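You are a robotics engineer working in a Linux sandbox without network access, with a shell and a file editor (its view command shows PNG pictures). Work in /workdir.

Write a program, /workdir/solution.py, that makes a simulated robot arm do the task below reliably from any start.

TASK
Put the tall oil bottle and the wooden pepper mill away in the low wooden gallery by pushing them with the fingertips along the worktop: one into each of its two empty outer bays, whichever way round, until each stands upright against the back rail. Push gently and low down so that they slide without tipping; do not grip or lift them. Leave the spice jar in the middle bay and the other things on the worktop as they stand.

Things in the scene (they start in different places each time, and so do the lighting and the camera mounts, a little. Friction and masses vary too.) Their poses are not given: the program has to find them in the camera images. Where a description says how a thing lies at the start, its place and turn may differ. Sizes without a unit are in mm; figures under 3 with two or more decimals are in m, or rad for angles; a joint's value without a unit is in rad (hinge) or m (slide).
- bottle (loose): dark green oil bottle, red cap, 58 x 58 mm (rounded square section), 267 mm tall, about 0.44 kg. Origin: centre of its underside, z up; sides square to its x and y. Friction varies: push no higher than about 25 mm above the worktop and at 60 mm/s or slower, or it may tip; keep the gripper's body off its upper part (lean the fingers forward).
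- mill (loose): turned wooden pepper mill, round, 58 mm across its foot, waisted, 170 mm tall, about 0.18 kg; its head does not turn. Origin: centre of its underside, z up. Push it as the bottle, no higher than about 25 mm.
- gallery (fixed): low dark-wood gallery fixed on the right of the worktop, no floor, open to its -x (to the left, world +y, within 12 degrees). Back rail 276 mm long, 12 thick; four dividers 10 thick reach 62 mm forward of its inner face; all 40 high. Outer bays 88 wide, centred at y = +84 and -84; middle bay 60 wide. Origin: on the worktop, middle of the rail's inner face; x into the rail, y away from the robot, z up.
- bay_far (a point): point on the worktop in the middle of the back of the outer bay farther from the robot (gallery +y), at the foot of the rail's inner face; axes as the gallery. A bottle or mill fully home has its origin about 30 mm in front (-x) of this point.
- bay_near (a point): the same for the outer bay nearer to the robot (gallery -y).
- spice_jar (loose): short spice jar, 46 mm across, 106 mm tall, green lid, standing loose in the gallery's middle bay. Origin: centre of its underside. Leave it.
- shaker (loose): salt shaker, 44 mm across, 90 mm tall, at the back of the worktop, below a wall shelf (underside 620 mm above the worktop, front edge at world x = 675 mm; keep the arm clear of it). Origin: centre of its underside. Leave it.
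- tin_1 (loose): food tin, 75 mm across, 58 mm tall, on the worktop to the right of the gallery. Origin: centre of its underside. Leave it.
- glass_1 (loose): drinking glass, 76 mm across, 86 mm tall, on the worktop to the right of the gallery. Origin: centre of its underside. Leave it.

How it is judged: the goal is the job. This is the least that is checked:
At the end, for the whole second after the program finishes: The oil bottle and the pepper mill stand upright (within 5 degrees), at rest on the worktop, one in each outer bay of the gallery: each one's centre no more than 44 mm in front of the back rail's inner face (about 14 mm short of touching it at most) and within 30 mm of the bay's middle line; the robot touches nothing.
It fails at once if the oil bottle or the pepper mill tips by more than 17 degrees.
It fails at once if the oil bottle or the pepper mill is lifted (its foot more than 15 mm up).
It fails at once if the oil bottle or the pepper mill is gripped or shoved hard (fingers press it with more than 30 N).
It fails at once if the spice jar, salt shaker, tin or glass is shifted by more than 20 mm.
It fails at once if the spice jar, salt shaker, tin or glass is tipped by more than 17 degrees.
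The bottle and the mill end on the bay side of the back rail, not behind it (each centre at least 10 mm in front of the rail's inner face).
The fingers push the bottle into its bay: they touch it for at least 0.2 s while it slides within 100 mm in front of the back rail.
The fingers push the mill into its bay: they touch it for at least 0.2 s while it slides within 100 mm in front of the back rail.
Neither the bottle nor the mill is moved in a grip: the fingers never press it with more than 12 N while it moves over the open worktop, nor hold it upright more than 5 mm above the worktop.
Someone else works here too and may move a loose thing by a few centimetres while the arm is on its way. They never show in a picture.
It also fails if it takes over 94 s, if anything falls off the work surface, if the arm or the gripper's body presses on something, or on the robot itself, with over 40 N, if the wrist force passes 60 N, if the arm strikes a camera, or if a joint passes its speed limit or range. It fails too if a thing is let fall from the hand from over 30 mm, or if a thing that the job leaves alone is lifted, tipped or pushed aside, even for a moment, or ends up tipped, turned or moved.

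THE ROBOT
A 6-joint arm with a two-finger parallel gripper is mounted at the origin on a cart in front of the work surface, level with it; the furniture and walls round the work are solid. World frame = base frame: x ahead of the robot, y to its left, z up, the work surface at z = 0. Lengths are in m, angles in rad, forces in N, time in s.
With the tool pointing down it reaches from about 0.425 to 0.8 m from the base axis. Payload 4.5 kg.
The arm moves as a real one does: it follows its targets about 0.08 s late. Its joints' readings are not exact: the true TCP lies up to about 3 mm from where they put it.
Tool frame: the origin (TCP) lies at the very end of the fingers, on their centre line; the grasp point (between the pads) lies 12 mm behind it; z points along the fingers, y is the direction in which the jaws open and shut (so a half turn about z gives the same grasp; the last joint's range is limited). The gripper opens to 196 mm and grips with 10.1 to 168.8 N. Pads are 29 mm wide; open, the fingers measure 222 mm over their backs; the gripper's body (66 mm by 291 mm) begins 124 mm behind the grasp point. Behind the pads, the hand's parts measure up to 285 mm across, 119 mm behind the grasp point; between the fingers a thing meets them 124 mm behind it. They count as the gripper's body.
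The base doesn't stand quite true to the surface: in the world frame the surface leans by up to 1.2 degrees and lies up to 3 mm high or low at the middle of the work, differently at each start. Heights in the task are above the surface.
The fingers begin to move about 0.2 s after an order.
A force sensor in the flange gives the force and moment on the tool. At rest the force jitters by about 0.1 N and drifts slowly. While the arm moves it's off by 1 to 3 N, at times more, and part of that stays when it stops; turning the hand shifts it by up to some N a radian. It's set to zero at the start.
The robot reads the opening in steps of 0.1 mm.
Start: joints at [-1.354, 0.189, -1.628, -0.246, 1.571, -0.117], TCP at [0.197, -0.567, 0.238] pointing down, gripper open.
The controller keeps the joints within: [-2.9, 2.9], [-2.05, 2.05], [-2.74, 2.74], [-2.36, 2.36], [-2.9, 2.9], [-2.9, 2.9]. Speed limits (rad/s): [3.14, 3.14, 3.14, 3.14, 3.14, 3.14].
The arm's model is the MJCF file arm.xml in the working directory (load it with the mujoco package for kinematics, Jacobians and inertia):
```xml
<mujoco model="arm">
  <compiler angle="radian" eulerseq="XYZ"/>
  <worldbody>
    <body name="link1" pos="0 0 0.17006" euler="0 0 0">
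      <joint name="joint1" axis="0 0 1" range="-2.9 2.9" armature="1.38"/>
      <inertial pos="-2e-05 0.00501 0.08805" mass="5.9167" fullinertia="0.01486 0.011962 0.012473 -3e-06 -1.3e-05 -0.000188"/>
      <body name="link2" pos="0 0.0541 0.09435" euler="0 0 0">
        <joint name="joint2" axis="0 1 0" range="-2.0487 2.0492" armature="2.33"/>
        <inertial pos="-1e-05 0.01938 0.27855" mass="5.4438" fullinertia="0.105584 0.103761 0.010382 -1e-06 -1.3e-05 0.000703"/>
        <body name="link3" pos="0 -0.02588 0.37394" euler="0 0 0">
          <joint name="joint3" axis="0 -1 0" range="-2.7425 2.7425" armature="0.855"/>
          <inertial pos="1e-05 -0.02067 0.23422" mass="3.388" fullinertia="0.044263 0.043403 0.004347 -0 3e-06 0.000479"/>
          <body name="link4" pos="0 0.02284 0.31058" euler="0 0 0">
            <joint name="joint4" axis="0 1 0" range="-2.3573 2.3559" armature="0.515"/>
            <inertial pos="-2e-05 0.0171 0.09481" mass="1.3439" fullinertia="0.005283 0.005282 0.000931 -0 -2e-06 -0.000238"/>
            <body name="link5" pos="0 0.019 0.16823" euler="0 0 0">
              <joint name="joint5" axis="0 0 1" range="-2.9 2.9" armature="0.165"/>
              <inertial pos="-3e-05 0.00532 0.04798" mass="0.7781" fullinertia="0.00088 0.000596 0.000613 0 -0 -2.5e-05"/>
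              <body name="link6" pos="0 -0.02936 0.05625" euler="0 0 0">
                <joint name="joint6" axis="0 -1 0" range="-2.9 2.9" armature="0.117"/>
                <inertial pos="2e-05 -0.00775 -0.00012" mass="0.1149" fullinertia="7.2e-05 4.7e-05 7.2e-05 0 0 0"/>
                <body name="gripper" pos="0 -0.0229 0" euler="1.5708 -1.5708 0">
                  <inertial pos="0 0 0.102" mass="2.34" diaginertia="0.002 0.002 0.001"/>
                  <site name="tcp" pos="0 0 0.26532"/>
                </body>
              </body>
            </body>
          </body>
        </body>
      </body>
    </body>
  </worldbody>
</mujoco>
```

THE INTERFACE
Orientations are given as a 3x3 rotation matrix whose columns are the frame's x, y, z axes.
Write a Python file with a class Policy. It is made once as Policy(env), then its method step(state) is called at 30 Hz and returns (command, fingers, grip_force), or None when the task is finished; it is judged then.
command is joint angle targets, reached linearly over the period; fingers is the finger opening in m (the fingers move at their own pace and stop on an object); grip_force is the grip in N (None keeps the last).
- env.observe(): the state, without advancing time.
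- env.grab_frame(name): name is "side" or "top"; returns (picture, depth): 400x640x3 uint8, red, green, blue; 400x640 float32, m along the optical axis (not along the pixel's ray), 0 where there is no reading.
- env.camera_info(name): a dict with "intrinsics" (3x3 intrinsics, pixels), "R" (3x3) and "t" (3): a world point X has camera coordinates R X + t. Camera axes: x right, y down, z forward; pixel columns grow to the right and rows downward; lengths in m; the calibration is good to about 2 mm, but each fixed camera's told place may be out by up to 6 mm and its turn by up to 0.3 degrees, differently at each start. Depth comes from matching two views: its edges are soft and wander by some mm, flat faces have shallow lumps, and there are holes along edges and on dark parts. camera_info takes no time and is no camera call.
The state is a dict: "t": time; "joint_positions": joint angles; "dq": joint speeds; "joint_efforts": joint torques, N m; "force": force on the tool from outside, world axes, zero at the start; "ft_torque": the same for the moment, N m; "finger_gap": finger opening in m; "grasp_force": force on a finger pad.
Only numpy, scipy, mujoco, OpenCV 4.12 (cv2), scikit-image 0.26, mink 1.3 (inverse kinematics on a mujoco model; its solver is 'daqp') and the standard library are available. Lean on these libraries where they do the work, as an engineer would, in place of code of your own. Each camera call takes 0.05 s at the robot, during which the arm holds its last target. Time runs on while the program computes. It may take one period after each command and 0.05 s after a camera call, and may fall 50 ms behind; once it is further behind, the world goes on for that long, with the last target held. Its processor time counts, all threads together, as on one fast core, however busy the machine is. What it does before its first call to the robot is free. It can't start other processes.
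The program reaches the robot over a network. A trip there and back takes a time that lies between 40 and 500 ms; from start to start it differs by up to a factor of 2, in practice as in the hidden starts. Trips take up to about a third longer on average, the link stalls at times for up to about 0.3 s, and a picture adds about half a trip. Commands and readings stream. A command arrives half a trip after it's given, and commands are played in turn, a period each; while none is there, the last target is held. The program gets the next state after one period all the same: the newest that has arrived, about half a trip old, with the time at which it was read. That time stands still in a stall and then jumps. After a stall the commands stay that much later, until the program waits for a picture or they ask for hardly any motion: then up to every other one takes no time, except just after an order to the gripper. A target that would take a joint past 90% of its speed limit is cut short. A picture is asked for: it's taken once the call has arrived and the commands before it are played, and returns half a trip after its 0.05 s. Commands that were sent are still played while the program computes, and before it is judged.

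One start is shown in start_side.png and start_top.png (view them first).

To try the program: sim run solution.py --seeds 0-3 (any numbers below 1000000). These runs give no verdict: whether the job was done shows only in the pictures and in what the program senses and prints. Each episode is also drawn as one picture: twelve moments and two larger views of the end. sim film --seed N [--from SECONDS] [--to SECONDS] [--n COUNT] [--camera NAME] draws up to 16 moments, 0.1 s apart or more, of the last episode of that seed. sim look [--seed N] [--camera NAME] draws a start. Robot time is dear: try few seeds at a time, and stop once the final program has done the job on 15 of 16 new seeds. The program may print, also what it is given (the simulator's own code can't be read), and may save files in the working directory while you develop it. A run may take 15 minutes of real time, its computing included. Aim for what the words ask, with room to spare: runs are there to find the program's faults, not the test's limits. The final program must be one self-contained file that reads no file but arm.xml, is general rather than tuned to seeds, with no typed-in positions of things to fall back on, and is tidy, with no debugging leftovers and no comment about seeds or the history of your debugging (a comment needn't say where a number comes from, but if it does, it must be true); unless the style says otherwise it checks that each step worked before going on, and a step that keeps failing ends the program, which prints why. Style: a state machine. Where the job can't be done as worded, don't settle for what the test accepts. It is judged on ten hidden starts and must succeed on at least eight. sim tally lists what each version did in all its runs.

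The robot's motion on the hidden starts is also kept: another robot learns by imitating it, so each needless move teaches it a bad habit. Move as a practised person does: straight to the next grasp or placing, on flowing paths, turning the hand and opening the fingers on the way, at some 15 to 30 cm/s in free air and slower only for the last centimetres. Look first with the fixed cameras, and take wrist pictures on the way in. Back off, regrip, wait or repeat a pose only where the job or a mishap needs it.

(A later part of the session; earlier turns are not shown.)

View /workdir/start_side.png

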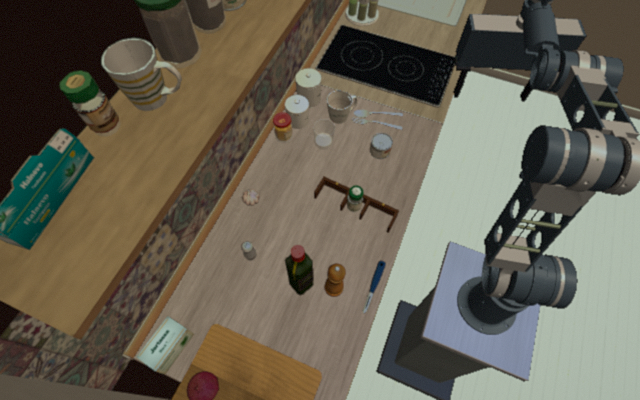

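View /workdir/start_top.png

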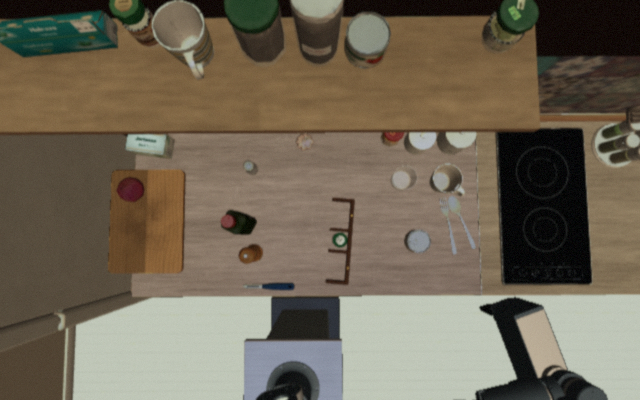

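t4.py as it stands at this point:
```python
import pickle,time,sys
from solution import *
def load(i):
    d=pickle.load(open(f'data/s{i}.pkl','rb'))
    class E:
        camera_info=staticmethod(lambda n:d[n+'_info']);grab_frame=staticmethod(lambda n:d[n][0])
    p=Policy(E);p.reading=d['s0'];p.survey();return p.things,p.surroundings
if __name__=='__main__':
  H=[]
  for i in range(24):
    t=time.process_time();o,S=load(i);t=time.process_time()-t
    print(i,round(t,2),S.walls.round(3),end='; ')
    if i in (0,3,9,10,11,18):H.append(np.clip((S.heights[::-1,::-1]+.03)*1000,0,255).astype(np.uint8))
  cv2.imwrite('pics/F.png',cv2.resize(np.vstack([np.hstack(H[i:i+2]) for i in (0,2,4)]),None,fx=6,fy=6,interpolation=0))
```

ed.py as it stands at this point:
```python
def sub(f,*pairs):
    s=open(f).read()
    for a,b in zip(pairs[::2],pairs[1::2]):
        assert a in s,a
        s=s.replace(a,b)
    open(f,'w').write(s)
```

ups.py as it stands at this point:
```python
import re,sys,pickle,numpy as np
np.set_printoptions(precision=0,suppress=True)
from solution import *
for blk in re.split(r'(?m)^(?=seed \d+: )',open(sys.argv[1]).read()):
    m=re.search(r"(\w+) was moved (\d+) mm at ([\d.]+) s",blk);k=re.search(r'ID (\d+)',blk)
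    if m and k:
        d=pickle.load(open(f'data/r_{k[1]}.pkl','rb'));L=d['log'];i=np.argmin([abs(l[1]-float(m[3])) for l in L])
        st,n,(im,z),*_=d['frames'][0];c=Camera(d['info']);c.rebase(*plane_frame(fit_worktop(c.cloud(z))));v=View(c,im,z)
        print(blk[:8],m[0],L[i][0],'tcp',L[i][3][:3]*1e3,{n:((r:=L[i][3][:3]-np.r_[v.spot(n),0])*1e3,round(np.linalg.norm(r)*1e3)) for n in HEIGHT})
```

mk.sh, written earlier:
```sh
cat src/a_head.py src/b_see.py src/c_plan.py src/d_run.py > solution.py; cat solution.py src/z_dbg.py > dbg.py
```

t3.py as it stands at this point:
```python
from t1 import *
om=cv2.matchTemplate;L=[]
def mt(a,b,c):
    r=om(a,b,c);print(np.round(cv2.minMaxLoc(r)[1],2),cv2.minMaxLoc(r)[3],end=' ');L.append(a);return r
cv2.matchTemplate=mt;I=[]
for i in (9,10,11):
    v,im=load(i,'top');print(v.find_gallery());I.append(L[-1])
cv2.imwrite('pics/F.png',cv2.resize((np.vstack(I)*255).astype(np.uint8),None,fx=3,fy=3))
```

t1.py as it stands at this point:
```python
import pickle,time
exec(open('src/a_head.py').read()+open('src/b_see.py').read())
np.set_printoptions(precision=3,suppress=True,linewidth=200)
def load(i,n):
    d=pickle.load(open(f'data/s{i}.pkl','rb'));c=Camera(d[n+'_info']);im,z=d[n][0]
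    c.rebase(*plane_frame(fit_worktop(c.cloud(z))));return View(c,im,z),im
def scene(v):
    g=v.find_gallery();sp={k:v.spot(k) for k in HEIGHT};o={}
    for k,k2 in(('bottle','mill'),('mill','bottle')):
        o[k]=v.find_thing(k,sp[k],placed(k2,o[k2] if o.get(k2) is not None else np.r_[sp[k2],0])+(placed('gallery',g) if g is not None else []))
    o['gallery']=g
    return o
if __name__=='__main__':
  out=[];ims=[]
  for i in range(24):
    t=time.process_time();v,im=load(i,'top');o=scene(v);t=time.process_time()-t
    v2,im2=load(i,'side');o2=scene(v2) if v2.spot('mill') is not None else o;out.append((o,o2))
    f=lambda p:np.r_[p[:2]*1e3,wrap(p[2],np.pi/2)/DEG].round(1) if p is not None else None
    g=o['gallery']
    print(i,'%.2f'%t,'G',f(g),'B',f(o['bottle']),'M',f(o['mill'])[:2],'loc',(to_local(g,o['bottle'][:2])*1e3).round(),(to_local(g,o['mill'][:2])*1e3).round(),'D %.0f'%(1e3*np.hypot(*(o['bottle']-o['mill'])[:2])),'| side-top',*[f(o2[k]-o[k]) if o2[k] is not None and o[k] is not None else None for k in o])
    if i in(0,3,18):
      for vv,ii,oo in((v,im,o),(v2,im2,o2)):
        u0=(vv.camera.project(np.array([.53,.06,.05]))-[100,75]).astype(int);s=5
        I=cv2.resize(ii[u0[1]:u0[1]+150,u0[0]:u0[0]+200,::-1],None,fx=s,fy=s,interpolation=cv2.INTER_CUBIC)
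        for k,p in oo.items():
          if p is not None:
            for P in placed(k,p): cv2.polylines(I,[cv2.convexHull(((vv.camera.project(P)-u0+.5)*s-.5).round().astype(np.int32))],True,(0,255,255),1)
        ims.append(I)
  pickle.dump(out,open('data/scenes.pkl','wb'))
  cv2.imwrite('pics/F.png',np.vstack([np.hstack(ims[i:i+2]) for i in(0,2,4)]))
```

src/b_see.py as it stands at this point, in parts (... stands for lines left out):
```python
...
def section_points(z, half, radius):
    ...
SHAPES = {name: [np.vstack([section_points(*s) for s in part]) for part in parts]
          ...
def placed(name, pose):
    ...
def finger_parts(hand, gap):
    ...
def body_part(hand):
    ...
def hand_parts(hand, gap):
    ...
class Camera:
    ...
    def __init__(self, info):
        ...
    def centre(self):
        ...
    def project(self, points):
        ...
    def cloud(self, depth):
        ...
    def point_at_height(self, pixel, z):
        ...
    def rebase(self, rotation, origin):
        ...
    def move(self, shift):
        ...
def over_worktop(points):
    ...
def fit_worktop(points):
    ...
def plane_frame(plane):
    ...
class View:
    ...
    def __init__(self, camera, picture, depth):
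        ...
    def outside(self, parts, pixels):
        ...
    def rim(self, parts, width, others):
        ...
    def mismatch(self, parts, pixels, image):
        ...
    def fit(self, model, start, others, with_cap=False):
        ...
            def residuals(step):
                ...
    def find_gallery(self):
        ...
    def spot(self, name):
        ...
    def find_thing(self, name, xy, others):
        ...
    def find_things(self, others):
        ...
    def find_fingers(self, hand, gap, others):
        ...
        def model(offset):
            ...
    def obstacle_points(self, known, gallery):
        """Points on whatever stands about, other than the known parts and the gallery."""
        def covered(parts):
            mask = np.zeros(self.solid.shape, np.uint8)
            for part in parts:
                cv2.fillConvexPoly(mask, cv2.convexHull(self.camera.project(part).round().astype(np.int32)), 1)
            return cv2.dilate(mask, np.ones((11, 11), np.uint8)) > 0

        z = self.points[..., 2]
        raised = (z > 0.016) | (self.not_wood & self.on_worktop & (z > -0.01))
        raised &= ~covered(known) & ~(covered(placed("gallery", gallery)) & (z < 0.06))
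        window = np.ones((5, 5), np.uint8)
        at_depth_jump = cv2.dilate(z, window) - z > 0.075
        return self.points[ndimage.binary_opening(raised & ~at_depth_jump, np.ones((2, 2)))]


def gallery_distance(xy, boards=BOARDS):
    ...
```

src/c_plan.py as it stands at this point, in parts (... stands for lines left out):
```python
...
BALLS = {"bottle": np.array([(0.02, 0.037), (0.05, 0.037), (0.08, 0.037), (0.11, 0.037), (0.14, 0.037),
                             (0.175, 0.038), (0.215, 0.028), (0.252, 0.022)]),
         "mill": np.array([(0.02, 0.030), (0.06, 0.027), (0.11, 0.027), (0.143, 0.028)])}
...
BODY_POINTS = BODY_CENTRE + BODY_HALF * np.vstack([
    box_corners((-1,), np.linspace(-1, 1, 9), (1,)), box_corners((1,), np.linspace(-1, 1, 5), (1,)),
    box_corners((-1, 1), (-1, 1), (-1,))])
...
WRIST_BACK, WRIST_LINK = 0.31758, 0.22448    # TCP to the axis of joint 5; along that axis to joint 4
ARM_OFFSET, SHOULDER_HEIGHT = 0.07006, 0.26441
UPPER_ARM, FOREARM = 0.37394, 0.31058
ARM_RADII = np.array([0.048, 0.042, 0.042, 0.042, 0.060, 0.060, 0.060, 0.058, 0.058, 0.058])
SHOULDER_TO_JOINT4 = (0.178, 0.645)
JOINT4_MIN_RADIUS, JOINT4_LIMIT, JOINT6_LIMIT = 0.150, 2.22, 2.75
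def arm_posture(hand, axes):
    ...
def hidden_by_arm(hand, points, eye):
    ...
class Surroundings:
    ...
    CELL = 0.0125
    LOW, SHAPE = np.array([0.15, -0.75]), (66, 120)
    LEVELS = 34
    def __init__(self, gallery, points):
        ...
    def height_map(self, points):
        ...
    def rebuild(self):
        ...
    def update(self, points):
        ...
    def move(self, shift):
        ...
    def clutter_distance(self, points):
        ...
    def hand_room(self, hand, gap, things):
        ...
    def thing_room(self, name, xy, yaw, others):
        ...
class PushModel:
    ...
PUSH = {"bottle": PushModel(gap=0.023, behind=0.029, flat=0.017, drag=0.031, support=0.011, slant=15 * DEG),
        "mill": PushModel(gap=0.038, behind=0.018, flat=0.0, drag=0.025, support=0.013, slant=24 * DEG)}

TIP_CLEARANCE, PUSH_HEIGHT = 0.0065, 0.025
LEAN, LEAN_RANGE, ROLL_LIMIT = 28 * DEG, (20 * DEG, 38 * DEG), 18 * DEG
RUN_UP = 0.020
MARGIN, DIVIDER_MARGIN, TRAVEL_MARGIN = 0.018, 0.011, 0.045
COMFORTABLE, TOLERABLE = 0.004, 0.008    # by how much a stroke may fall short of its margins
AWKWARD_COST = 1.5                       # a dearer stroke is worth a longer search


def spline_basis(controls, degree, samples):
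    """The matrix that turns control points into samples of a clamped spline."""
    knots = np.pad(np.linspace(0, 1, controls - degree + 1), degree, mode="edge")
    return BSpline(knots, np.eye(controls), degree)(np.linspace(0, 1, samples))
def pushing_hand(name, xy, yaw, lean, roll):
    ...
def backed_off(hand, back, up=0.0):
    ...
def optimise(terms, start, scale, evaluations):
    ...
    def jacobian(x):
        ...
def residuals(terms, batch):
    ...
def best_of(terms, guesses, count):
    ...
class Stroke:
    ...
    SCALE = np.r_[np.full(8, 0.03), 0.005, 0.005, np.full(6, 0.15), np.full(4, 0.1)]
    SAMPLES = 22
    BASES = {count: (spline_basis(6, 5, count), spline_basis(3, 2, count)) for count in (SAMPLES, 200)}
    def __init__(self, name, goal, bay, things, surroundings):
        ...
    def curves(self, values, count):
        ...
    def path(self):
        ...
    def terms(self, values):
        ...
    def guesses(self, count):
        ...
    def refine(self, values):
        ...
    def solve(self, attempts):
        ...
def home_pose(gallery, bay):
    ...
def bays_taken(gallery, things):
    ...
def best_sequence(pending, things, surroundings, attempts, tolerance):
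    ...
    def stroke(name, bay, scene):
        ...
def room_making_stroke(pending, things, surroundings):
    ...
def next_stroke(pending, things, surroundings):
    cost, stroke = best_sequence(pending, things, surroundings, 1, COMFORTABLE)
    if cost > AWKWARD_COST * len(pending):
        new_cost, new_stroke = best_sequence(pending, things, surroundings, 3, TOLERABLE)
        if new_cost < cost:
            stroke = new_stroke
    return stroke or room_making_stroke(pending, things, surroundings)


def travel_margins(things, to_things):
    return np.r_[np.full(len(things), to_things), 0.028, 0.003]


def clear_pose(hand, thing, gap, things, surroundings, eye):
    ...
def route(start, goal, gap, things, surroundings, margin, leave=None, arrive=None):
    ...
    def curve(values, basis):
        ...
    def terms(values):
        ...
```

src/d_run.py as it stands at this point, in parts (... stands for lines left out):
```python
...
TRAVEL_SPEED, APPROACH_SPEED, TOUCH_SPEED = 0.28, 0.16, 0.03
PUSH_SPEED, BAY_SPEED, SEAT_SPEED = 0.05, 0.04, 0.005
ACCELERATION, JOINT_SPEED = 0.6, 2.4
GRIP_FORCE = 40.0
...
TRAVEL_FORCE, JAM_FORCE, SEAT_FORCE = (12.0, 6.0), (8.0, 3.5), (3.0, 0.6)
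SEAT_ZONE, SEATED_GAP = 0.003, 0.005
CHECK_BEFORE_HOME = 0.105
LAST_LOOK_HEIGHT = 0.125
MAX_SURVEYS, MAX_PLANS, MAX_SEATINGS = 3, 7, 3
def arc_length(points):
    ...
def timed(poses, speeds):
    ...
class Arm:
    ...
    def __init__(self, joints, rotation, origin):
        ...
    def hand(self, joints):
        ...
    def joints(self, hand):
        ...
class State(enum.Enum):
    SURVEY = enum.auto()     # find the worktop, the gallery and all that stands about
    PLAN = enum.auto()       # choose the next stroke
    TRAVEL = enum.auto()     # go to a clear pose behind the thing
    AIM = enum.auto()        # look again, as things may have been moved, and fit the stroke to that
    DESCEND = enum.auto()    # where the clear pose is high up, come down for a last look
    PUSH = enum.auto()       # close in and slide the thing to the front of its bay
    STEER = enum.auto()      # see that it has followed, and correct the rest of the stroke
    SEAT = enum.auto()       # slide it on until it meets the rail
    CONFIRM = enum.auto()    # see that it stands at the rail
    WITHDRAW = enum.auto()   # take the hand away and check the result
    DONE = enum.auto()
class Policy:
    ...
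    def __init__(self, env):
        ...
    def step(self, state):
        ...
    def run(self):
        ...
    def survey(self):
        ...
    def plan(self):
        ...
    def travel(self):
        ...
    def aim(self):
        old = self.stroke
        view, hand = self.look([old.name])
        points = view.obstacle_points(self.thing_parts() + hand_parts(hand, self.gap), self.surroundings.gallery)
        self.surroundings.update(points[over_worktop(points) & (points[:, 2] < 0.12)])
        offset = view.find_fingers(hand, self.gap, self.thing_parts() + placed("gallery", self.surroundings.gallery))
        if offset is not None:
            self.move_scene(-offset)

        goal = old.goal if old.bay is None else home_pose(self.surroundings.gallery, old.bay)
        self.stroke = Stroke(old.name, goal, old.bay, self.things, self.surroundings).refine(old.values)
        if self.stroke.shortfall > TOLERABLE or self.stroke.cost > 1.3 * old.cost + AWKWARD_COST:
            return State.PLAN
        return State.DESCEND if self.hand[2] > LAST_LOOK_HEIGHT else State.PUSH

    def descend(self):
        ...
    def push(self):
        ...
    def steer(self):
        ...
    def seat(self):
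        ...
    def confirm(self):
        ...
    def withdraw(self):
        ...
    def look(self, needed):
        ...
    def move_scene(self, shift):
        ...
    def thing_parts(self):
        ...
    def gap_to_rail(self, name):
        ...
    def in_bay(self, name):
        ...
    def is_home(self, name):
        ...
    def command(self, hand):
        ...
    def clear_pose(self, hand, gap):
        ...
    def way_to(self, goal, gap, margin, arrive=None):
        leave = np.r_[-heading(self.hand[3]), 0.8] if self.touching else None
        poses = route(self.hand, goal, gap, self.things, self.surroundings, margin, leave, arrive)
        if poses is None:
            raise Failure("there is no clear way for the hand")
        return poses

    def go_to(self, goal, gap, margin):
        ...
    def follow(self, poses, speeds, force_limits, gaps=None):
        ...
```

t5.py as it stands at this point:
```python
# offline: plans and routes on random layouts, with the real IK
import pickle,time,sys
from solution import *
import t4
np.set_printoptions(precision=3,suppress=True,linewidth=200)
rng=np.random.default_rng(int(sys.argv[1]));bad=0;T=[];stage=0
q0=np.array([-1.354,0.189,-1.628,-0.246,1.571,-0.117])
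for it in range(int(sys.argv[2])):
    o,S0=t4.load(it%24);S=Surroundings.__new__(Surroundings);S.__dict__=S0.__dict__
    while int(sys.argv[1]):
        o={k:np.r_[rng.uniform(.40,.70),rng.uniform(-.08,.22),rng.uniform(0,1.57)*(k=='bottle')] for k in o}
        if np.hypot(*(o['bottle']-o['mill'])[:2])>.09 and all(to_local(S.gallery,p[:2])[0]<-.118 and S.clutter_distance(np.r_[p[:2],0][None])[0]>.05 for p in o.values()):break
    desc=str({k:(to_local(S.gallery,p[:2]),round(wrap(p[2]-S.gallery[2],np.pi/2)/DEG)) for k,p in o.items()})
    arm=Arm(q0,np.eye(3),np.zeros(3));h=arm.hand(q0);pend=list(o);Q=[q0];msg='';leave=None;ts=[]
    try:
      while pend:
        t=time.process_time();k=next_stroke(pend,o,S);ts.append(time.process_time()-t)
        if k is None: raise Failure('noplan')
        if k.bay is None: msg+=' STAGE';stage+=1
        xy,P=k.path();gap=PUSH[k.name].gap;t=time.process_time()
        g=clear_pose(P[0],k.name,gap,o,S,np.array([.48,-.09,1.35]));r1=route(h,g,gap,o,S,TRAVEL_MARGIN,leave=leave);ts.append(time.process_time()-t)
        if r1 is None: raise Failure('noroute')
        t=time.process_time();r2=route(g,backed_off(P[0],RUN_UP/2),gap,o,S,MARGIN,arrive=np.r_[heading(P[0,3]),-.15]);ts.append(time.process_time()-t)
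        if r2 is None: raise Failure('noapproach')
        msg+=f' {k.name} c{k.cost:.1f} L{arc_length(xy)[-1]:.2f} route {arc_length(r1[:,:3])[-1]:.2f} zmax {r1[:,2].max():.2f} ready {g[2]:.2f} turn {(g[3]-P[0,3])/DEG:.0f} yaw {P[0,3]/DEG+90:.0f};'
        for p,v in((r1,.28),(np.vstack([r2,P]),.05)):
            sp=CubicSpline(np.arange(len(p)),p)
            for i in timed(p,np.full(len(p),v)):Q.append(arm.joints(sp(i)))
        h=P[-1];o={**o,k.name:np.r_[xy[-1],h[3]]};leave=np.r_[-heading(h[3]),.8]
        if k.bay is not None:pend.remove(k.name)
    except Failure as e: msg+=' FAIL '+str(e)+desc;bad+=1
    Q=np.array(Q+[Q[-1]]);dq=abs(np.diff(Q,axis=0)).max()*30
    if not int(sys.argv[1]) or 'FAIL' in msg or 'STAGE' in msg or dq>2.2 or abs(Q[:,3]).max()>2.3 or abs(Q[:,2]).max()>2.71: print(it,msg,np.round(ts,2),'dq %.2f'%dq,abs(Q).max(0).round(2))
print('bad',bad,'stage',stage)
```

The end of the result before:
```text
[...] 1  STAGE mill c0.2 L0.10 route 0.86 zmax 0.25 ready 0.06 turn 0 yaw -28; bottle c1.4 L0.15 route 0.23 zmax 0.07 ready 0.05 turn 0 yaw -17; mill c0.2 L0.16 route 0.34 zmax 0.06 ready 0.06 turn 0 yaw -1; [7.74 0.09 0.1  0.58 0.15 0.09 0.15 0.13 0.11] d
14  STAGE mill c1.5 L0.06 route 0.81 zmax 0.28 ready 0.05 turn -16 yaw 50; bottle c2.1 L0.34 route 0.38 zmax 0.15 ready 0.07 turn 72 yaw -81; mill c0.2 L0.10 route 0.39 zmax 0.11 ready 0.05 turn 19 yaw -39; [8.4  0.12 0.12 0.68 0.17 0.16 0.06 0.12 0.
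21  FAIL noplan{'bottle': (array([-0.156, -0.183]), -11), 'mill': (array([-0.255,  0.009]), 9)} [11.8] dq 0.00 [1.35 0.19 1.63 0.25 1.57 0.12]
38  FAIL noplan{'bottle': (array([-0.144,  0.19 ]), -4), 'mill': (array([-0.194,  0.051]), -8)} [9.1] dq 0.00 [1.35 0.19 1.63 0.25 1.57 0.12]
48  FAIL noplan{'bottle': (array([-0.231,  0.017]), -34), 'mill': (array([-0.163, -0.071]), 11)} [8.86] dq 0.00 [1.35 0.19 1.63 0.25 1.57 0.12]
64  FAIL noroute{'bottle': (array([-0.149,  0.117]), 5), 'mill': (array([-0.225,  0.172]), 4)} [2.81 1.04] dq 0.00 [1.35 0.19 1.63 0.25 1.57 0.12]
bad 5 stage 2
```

```bash
cd /workdir; export OMP_NUM_THREADS=1 OPENBLAS_NUM_THREADS=1; cat > t7.py <<'E'
from t4 import *
np.set_printoptions(precision=3,suppress=True,linewidth=200)
NAMES=np.repeat('thing fixed reach divid other offc slant contact roll lean lean skew'.split(),[23,23,23,22,22,21,21,22,22,1,1,1])
H=[]
for i in (4,7,21,18):
    o,S=load(i);H.append(np.clip((S.heights[::-1,::-1]+.03)*1000,0,255).astype(np.uint8))
    for a in o:
      for bay in(0,1):
        k=Stroke(a,home_pose(S.gallery,bay),bay,o,S).solve(3);sf=k.terms(k.values[None])[1][0]
        print(i,a,bay,round(k.cost,1),{str(n):round(sf[NAMES==n].max()*1e3,1).item() for n in set(NAMES) if sf[NAMES==n].max()>.001}, k.path()[1][:,0].max().round(3))
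cv2.imwrite('pics/F.png',cv2.resize(np.vstack([np.hstack(H[i:i+2]) for i in (0,2)]),None,fx=6,fy=6,interpolation=0))
E
python t7.py
```

View /workdir/pics/F.png

```text
4 bottle 0 3.9 {'thing': 5.3, 'lean': 3.7, 'reach': 3.3, 'roll': 3.1, 'divid': 2.6, 'contact': 2.2} 0.543
4 bottle 1 30.6 {'thing': 19.5, 'lean': 13.6, 'reach': 2.6, 'roll': 4.7, 'offc': 2.9, 'divid': 7.2, 'contact': 1.3} 0.695
Traceback (most recent call last):
  File "/workdir/t7.py", line 10, in <module>
    print(i,a,bay,round(k.cost,1),{str(n):round(sf[NAMES==n].max()*1e3,1).item() for n in set(NAMES) if sf[NAMES==n].max()>.001}, k.path()[1][:,0].max().round(3))
                                                                                                        ~~^^^^^^^^^^
IndexError: boolean index did not match indexed array along axis 0; size of axis is 201 but size of corresponding boolean axis is 202
```

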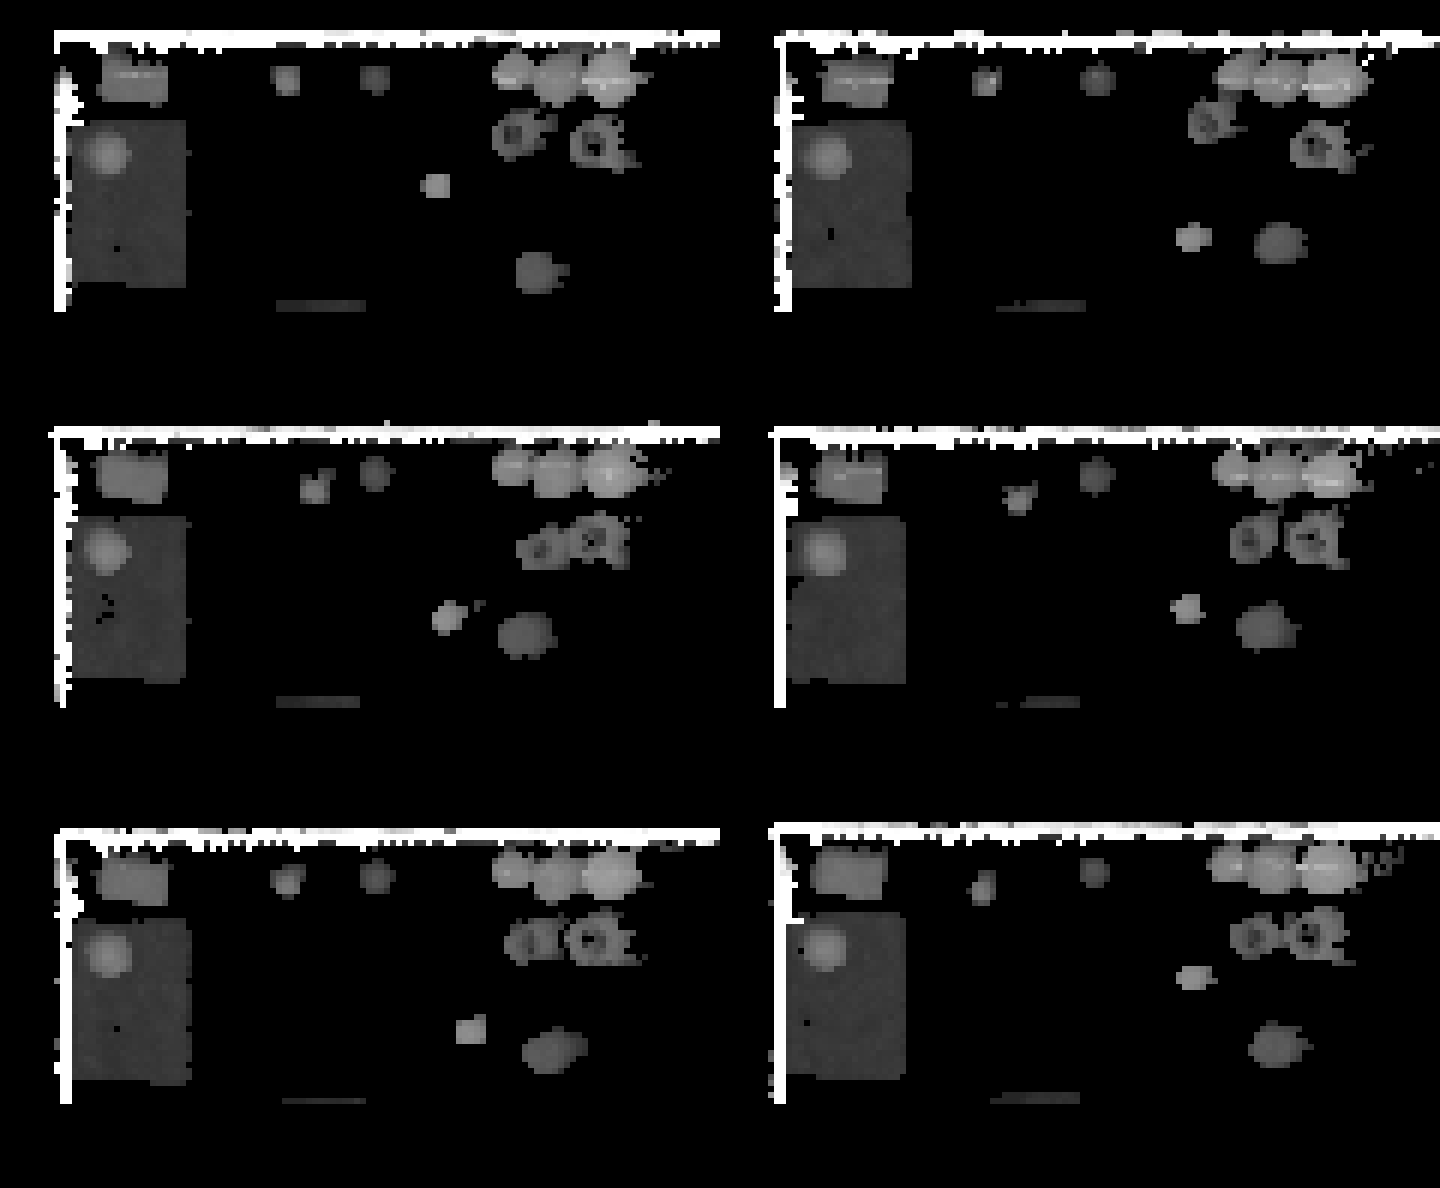

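```bash
cd /workdir; export OMP_NUM_THREADS=1 OPENBLAS_NUM_THREADS=1; sed -i 's/sf=k.terms(k.values\[None\])\[1\]\[0\]/sf=np.r_[k.terms(k.values[None])[1][0],0][:202]/' t7.py; python t7.py
```

```text
4 bottle 0 3.9 {'thing': 5.3, 'lean': 3.7, 'reach': 3.3, 'contact': 2.2, 'divid': 2.6, 'roll': 3.1} 0.543
4 bottle 1 30.6 {'thing': 19.5, 'lean': 13.6, 'offc': 2.9, 'reach': 2.6, 'contact': 1.3, 'divid': 7.2, 'roll': 4.7} 0.695
4 mill 0 0.6 {} 0.653
4 mill 1 18.4 {'thing': 21.0, 'lean': 18.0, 'contact': 4.2} 0.684
7 bottle 0 3.9 {'thing': 5.4, 'slant': 3.8, 'lean': 3.0, 'offc': 1.4, 'contact': 2.3, 'divid': 2.1, 'roll': 3.2} 0.521
7 bottle 1 6.1 {'thing': 4.5, 'skew': 1.1, 'lean': 7.2, 'offc': 1.8, 'reach': 2.6, 'contact': 1.3, 'divid': 1.8, 'roll': 2.6} 0.669
7 mill 0 72.4 {'thing': 21.3, 'slant': 11.5, 'lean': 4.3, 'fixed': 9.0, 'contact': 18.6, 'divid': 19.8, 'other': 1.4, 'roll': 11.5} 0.675
7 mill 1 55.2 {'thing': 9.6, 'lean': 2.9, 'fixed': 18.3, 'contact': 2.2, 'divid': 7.1} 0.688
21 bottle 0 20.4 {'thing': 14.3, 'skew': 6.6, 'slant': 1.3, 'lean': 12.8, 'offc': 2.4, 'fixed': 6.8, 'divid': 3.5, 'roll': 3.7} 0.65
21 bottle 1 8.0 {'thing': 9.5, 'slant': 1.9, 'lean': 4.6, 'offc': 1.7, 'fixed': 5.5, 'divid': 1.2, 'other': 3.3, 'roll': 1.3} 0.658
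21 mill 0 6.2 {'thing': 6.2, 'fixed': 5.3, 'reach': 2.6, 'contact': 2.6, 'divid': 2.6} 0.526
21 mill 1 101.1 {'thing': 15.6, 'slant': 20.0, 'fixed': 18.0, 'reach': 8.2, 'contact': 2.5, 'divid': 32.3, 'other': 7.4} 0.622
18 bottle 0 10.0 {'thing': 8.8, 'skew': 1.8, 'slant': 2.6, 'lean': 6.0, 'offc': 3.3, 'reach': 2.1, 'contact': 1.5, 'divid': 2.5, 'roll': 2.7} 0.657
18 bottle 1 2.2 {'slant': 1.0, 'lean': 1.1, 'contact': 1.1} 0.692
18 mill 0 2.7 {} 0.669
18 mill 1 63.5 {'thing': 19.9, 'slant': 3.3, 'offc': 1.1, 'fixed': 18.2, 'contact': 1.2} 0.702
```

View /workdir/pics/F.png

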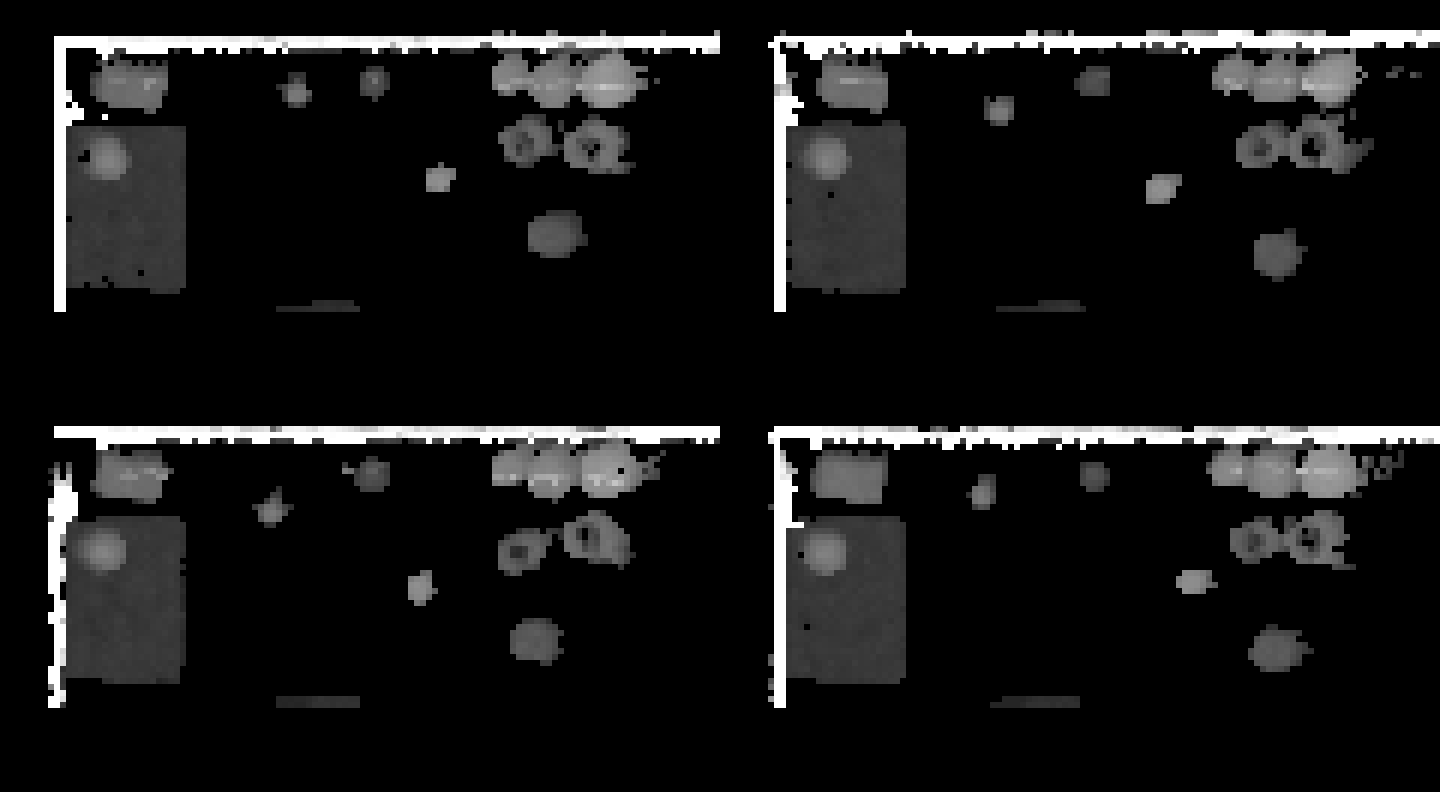

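```bash
cd /workdir; export OMP_NUM_THREADS=1 OPENBLAS_NUM_THREADS=1; python - <<'E'
from ed import sub
sub('src/b_see.py','''        window = np.ones((5, 5), np.uint8)
        at_depth_jump = cv2.dilate(z, window) - z > 0.075
''','''        # Depth is smeared below a high edge, the more so the higher it is.
        at_depth_jump = (cv2.dilate(z, np.ones((5, 5))) - z > 0.075) | (cv2.dilate(z, np.ones((15, 15))) - z > 0.4)
''')
sub('src/c_plan.py',"COMFORTABLE, TOLERABLE = 0.004, 0.008    # by how much a stroke may fall short of its margins\nAWKWARD_COST = 1.5                       #","COMFORTABLE, TOLERABLE, UTMOST = 0.004, 0.008, 0.011    # by how much a stroke may fall short of its margins\nAWKWARD_COST = 1.5                                      #",
"    return stroke or room_making_stroke(pending, things, surroundings)\n","    return (stroke or room_making_stroke(pending, things, surroundings)\n            or best_sequence(pending, things, surroundings, 8, UTMOST)[1])\n")
sub('src/d_run.py','''        poses = route(self.hand, goal, gap, self.things, self.surroundings, margin, leave, arrive)
        if poses is None:
            raise Failure("there is no clear way for the hand")
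        return poses
''','''        for share in (1.0, 0.6):
            poses = route(self.hand, goal, gap, self.things, self.surroundings, share * margin, leave, arrive)
            if poses is not None:
                return poses
        raise Failure("there is no clear way for the hand")
''',"if self.stroke.shortfall > TOLERABLE or","if self.stroke.shortfall > max(TOLERABLE, old.shortfall + 0.001) or")
sub('src/c_plan.py',"return np.r_[np.full(len(things), to_things), 0.028, 0.003]","return np.r_[np.full(len(things), to_things), min(to_things, 0.028), 0.003]")
sub('t5.py',"        o={k:np.r_[rng.uniform(.40,.70),rng.uniform(-.08,.22),rng.uniform(0,1.57)*(k=='bottle')] for k in o}\n",
"        o={k:np.r_[rng.uniform(.40,.70),rng.uniform(-.08,.22),rng.uniform(0,1.57)*(k=='bottle')] for k in o} if int(sys.argv[1])<10 else {k:p+np.r_[rng.uniform(.015,.04)*heading(rng.uniform(0,6.3)),rng.uniform(-.3,.3)]*(k=='bottle') for k,p in o0.items()}\n",
"S.__dict__=S0.__dict__","S.__dict__=S0.__dict__;o0=o",">.09 and",">.08 and","<-.118","<-.108",
"        if r1 is None: raise","        if r1 is None: r1=route(h,g,gap,o,S,.6*TRAVEL_MARGIN,leave=leave)\n        if r1 is None: raise")
E
sh mk.sh; for s in 11 12 13 2; do python t5.py $s 72 > l$s & done; wait; cat l11 l12 l13 l2 | cut -c1-250
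```

```bash
cd /workdir; sim run dbg.py --seeds 9,18,21,7 > log.txt; cat log.txt; python ups.py log.txt
```

```text
9  STAGE bottle c0.0 L0.04 route 0.74 zmax 0.33 ready 0.22 turn 66 yaw -76; mill c3.3 L0.32 route 0.38 zmax 0.09 ready 0.05 turn 0 yaw 39; bottle c0.2 L0.13 route 0.35 zmax 0.08 ready 0.05 turn 0 yaw 8; [8.77 0.22 0.2  2.38 0.17 0.12 0.07 0.14 0.14] 
55  STAGE mill c0.1 L0.10 route 0.94 zmax 0.29 ready 0.05 turn 0 yaw 34; bottle c3.1 L0.16 route 0.13 zmax 0.06 ready 0.06 turn 0 yaw -8; mill c0.2 L0.17 route 0.44 zmax 0.11 ready 0.07 turn 0 yaw -7; [9.51 0.17 0.11 2.69 0.14 0.18 0.05 0.18 0.13] dq
60  STAGE mill c0.0 L0.04 route 1.03 zmax 0.33 ready 0.05 turn 0 yaw 0; bottle c1.7 L0.25 route 0.21 zmax 0.06 ready 0.05 turn -28 yaw 62; mill c1.5 L0.42 route 0.54 zmax 0.19 ready 0.06 turn 14 yaw -25; [5.66 0.11 0.17 3.33 0.15 0.18 0.45 0.23 0.11]
bad 0 stage 3
29  STAGE mill c0.1 L0.04 route 1.02 zmax 0.24 ready 0.06 turn 34 yaw -48; bottle c0.9 L0.19 route 0.14 zmax 0.06 ready 0.06 turn 0 yaw -5; mill c0.7 L0.31 route 0.58 zmax 0.21 ready 0.05 turn 0 yaw -1; [7.75 0.15 0.12 0.6  0.15 0.14 0.05 0.19 0.16] 
55  STAGE bottle c0.3 L0.10 route 0.93 zmax 0.33 ready 0.06 turn -88 yaw 103; mill c2.2 L0.31 route 0.40 zmax 0.15 ready 0.07 turn 43 yaw -60; bottle c0.2 L0.17 route 0.44 zmax 0.11 ready 0.05 turn 0 yaw 8; [13.46  0.18  0.4   0.79  0.21  0.11  0.04 
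bad 0 stage 2
57  STAGE bottle c1.6 L0.07 route 0.80 zmax 0.33 ready 0.19 turn 70 yaw -81; mill c2.1 L0.32 route 0.47 zmax 0.19 ready 0.06 turn 0 yaw 51; bottle c0.2 L0.16 route 0.41 zmax 0.08 ready 0.05 turn 0 yaw 11; [13.13  0.15  0.13  0.78  0.16  0.12  0.06  0
bad 0 stage 1
40  STAGE bottle c0.3 L0.10 route 0.83 zmax 0.34 ready 0.12 turn 0 yaw 65; bottle c0.3 L0.18 route 0.25 zmax 0.12 ready 0.09 turn 0 yaw -14; mill c1.3 L0.42 route 0.64 zmax 0.22 ready 0.05 turn 0 yaw -33; [11.16  0.19  0.12  0.64  0.19  0.09  0.07  0
50  STAGE mill c13.5 L0.04 route 0.80 zmax 0.24 ready 0.24 turn 17 yaw -52; bottle c2.2 L0.42 route 0.38 zmax 0.10 ready 0.05 turn 0 yaw 27; mill c0.3 L0.19 route 0.51 zmax 0.18 ready 0.05 turn 0 yaw 13; [8.64 0.13 0.13 0.58 0.15 0.11 0.06 0.2  0.15]
53  FAIL noplan{'bottle': (array([-0.141,  0.113]), -37), 'mill': (array([-0.287,  0.192]), 5)} [15.25] dq 0.00 [1.35 0.19 1.63 0.25 1.57 0.12]
54  FAIL noplan{'bottle': (array([-0.272, -0.099]), -20), 'mill': (array([-0.187, -0.104]), 3)} [11.09] dq 0.00 [1.35 0.19 1.63 0.25 1.57 0.12]
58  STAGE mill c0.2 L0.04 route 0.58 zmax 0.24 ready 0.13 turn 0 yaw 98; bottle c1.7 L0.34 route 0.66 zmax 0.21 ready 0.06 turn 0 yaw -79; mill c0.2 L0.17 route 0.35 zmax 0.11 ready 0.05 turn 0 yaw -6; [6.73 0.1  0.11 0.51 1.66 1.27 0.05 0.1  0.17] d
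71  mill c10.7 L0.33 route 0.88 zmax 0.26 ready 0.05 turn 0 yaw 22; FAIL noroute{'bottle': (array([-0.201, -0.017]), 7), 'mill': (array([-0.319,  0.012]), 9)} [3.18 0.26 0.15 0.12 1.25] dq 0.94 [1.35 0.88 2.3  1.71 1.58 2.32]
bad 3 stage 3
```

```text
seed 9: ran (14.77 s, 3.56 s of it while the program computed)
  peaks (forces smoothed over 0.04 s; joint_speed as a share of its limit): {'wrist_N': 2.19, 'joint_speed': 0.31}; upsets: ['bottle was moved 22 mm at 6.5 s']
  printed:
    ID 1036326
    0.5 plan 2.81s bottle bay 0 cost 2.8 short 3.0 len 192 yaw -63 lean 20 roll [-13.5 -17.9  -1.6] z 229
    5.8 look aim bottle [-180.5   18.3] 14.1deg mill [-286.1  -42.7]
       fingers [3.6 1.6]
    5.6 aim 0.18s bottle bay 0 cost 2.7 short 2.7 len 192 yaw -62 lean 20 roll [-13.6 -17.9  -2.3] z 191
    8.0 look aim bottle [-171.6   -1.1] 14.3deg MOVED [  8.9 -19.4] mill [-285.9  -42.9]
       fingers [0.5 3.3]
    7.7 aim 0.24s bottle bay 0 cost 5.8 short 5.1 len 175 yaw -62 lean 19 roll [-15.6 -18.4  -2.1] z 56
    8.1 plan 2.52s bottle bay 0 cost 5.7 short 5.0 len 175 yaw -62 lean 19 roll [-16.5 -18.1  -2. ] z 56
    Giving up in STEER: neither camera shows the bottle standing on the worktop.
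seed 18: ran (40.57 s, 4.71 s of it while the program computed)
  peaks (forces smoothed over 0.04 s; joint_speed as a share of its limit): {'wrist_N': 4.53, 'joint_speed': 0.5}; upsets: ['bottle was moved 35 mm at 5.9 s']
  printed:
    ID 945982
    0.5 plan 2.86s bottle bay 1 cost 2.2 short 1.2 len 374 yaw 61 lean 20 roll [ 6.4 17.5 -9.4] z 248
    6.7 look aim bottle [-347.3  -62.1] -14.7deg MOVED [-22.   27.5] mill [-413.8  -23.5]
       fingers [1.2 5. ]
    6.3 aim 0.24s bottle bay 1 cost 8.1 short 6.6 len 417 yaw 58 lean 19 roll [13.5 18.3 -4.1] z 53
    6.8 plan 3.21s mill bay 0 cost 4.2 short 1.4 len 467 yaw 40 lean 23 roll [  9.4   6.4 -10.2] z 53
    10.0 look aim bottle [-347.4  -62.3] -11.1deg mill [-413.8  -23.6]
       fingers [ 0.1 -0.2]
    9.9 aim 0.16s mill bay 0 cost 4.2 short 1.5 len 467 yaw 40 lean 23 roll [  9.4   6.3 -10.1] z 56
    19.8 look steer bottle [-346.8  -62.3] -14.6deg mill [-117.8  -44.1] offset [1.  0.4]
    23.8 look confirm bottle [-346.8  -62.3] -14.6deg mill [-27.5 -87.4]
    23.8 plan 0.10s bottle bay 1 cost 1.2 short -0.1 len 373 yaw 65 lean 23 roll [3.2 2.6 0.8] z 17
    27.1 look aim bottle [-346.7  -62.4] -14.8deg mill [-27.7 -87.6]
       fingers [-0.3 -0.5]
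    26.9 aim 0.16s bottle bay 1 cost 1.2 short 0.1 len 373 yaw 65 lean 23 roll [3.2 2.6 0.8] z 98
    34.5 look steer bottle [-134.9   79.1] 6.3deg mill [-27.6 -87.7] offset [-1.6 -0.8] skew 0.8
    38.1 look confirm bottle [-28.5  83.9] -0.1deg mill [-28.1 -87.9]
    39.2 look withdraw bottle [-28.7  83.9] -0.5deg mill [-27.7 -87.7]
    Done: the bottle and the mill stand against the rail.
seed 21: ran (23.57 s, 1.33 s of it while the program computed)
  peaks (forces smoothed over 0.04 s; joint_speed as a share of its limit): {'wrist_N': 5.06, 'joint_speed': 0.3}
  printed:
    ID 1353880
    0.6 plan 0.62s bottle bay 1 cost 1.7 short 3.1 len 143 yaw -11 lean 20 roll [-16.2 -15.7   6.3] z 228
    5.2 look aim bottle [-164.9   47.8] -4.2deg mill [-234.7  -85.1]
       fingers [2.8 2.4]
    5.0 aim 0.17s bottle bay 1 cost 1.7 short 3.1 len 143 yaw -10 lean 20 roll [-16.  -15.7   6.2] z 57
    7.8 look steer bottle [-129.1   59.9] 2.1deg mill [-234.7  -85.1] offset [-0.7  1. ] skew -0.7
    11.3 look confirm bottle [-29.1  87.7] -0.6deg mill [-238.   -84.8]
    11.3 plan 0.05s mill bay 0 cost 0.3 short -4.9 len 209 yaw -9 lean 28 roll [ 0.5 -0.3  1.9] z 13
    13.9 look aim bottle [-29.2  87.6] -2.0deg mill [-236.3  -84.8]
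       fingers [-0.8  1.8]
    13.7 aim 0.16s mill bay 0 cost 0.3 short -4.9 len 207 yaw -9 lean 28 roll [ 0.6 -0.3  2.1] z 53
    17.8 look steer bottle [-29.2  87.7] -1.8deg mill [-132.8  -84.6] offset [ 0.5 -0.2]
    21.0 look confirm bottle [-29.2  87.7] -2.1deg mill [-29.6 -84.5]
    22.2 look withdraw bottle [-29.2  87.6] -2.1deg mill [-29.9 -84.7]
    Done: the bottle and the mill stand against the rail.
seed 7: ran (28.14 s, 2.55 s of it while the program computed)
  peaks (forces smoothed over 0.04 s; joint_speed as a share of its limit): {'wrist_N': 10.48, 'joint_speed': 0.5}
  printed:
    ID 1295082
    0.5 plan 2.91s bottle bay 0 cost 4.0 short 5.2 len 157 yaw 7 lean 19 roll [19.9 12.4 -4.9] z 251
    6.3 look aim bottle [-184.1  -66.1] 10.2deg mill [-279.7   29.9]
       fingers [-0.8  0. ]
    6.1 aim 0.18s bottle bay 0 cost 3.9 short 5.1 len 156 yaw 7 lean 19 roll [19.8 12.4 -4.9] z 58
    9.1 look steer bottle [-132.4  -69.9] 11.6deg mill [-279.1   29. ] offset [-0.7  1.8] skew 0.1
    13.3 look confirm bottle [-29.1 -84.1] 0.7deg mill [-279.8   29.7]
    13.3 plan 0.06s mill bay 1 cost 0.5 short -0.1 len 257 yaw 9 lean 29 roll [-0.4  0.4 -2.8] z 12
    15.8 look aim bottle [-29.3 -84. ] 1.7deg mill [-279.8   29.8]
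       fingers [-0.8  0.9]
    15.6 aim 0.18s mill bay 1 cost 0.5 short 0.0 len 257 yaw 9 lean 29 roll [-0.5  0.4 -2.8] z 53
    20.6 look steer bottle [-29.3 -84. ] 1.5deg mill [-132.3   72.7] offset [0.7 1.9]
    24.5 look confirm bottle [-29.2 -84. ] 1.8deg mill [-28.4  84.7]
    26.8 look withdraw bottle [-29.3 -84. ] 1.7deg mill [-28.1  84.8]
    Done: the bottle and the mill stand against the rail.
seed 7 drawn, picture: /workdir/pics/film_38_7.png
seed 9 drawn, picture: /workdir/pics/film_38_9.png
seed 18 drawn, picture: /workdir/pics/film_38_18.png
seed 21 drawn, picture: /workdir/pics/film_38_21.png
4 run
seed 9:  bottle was moved 22 mm at 6.5 s descend tcp [519.  63. 172.] {'bottle': (array([ 17.,  91., 172.]), 195), 'mill': (array([ 88.,  -4., 172.]), 193)}
seed 18: bottle was moved 35 mm at 5.9 s travel tcp [479. 145. 191.] {'bottle': (array([-64.,  79., 191.]), 216), 'mill': (array([-140.,    1.,  191.]), 236)}
```

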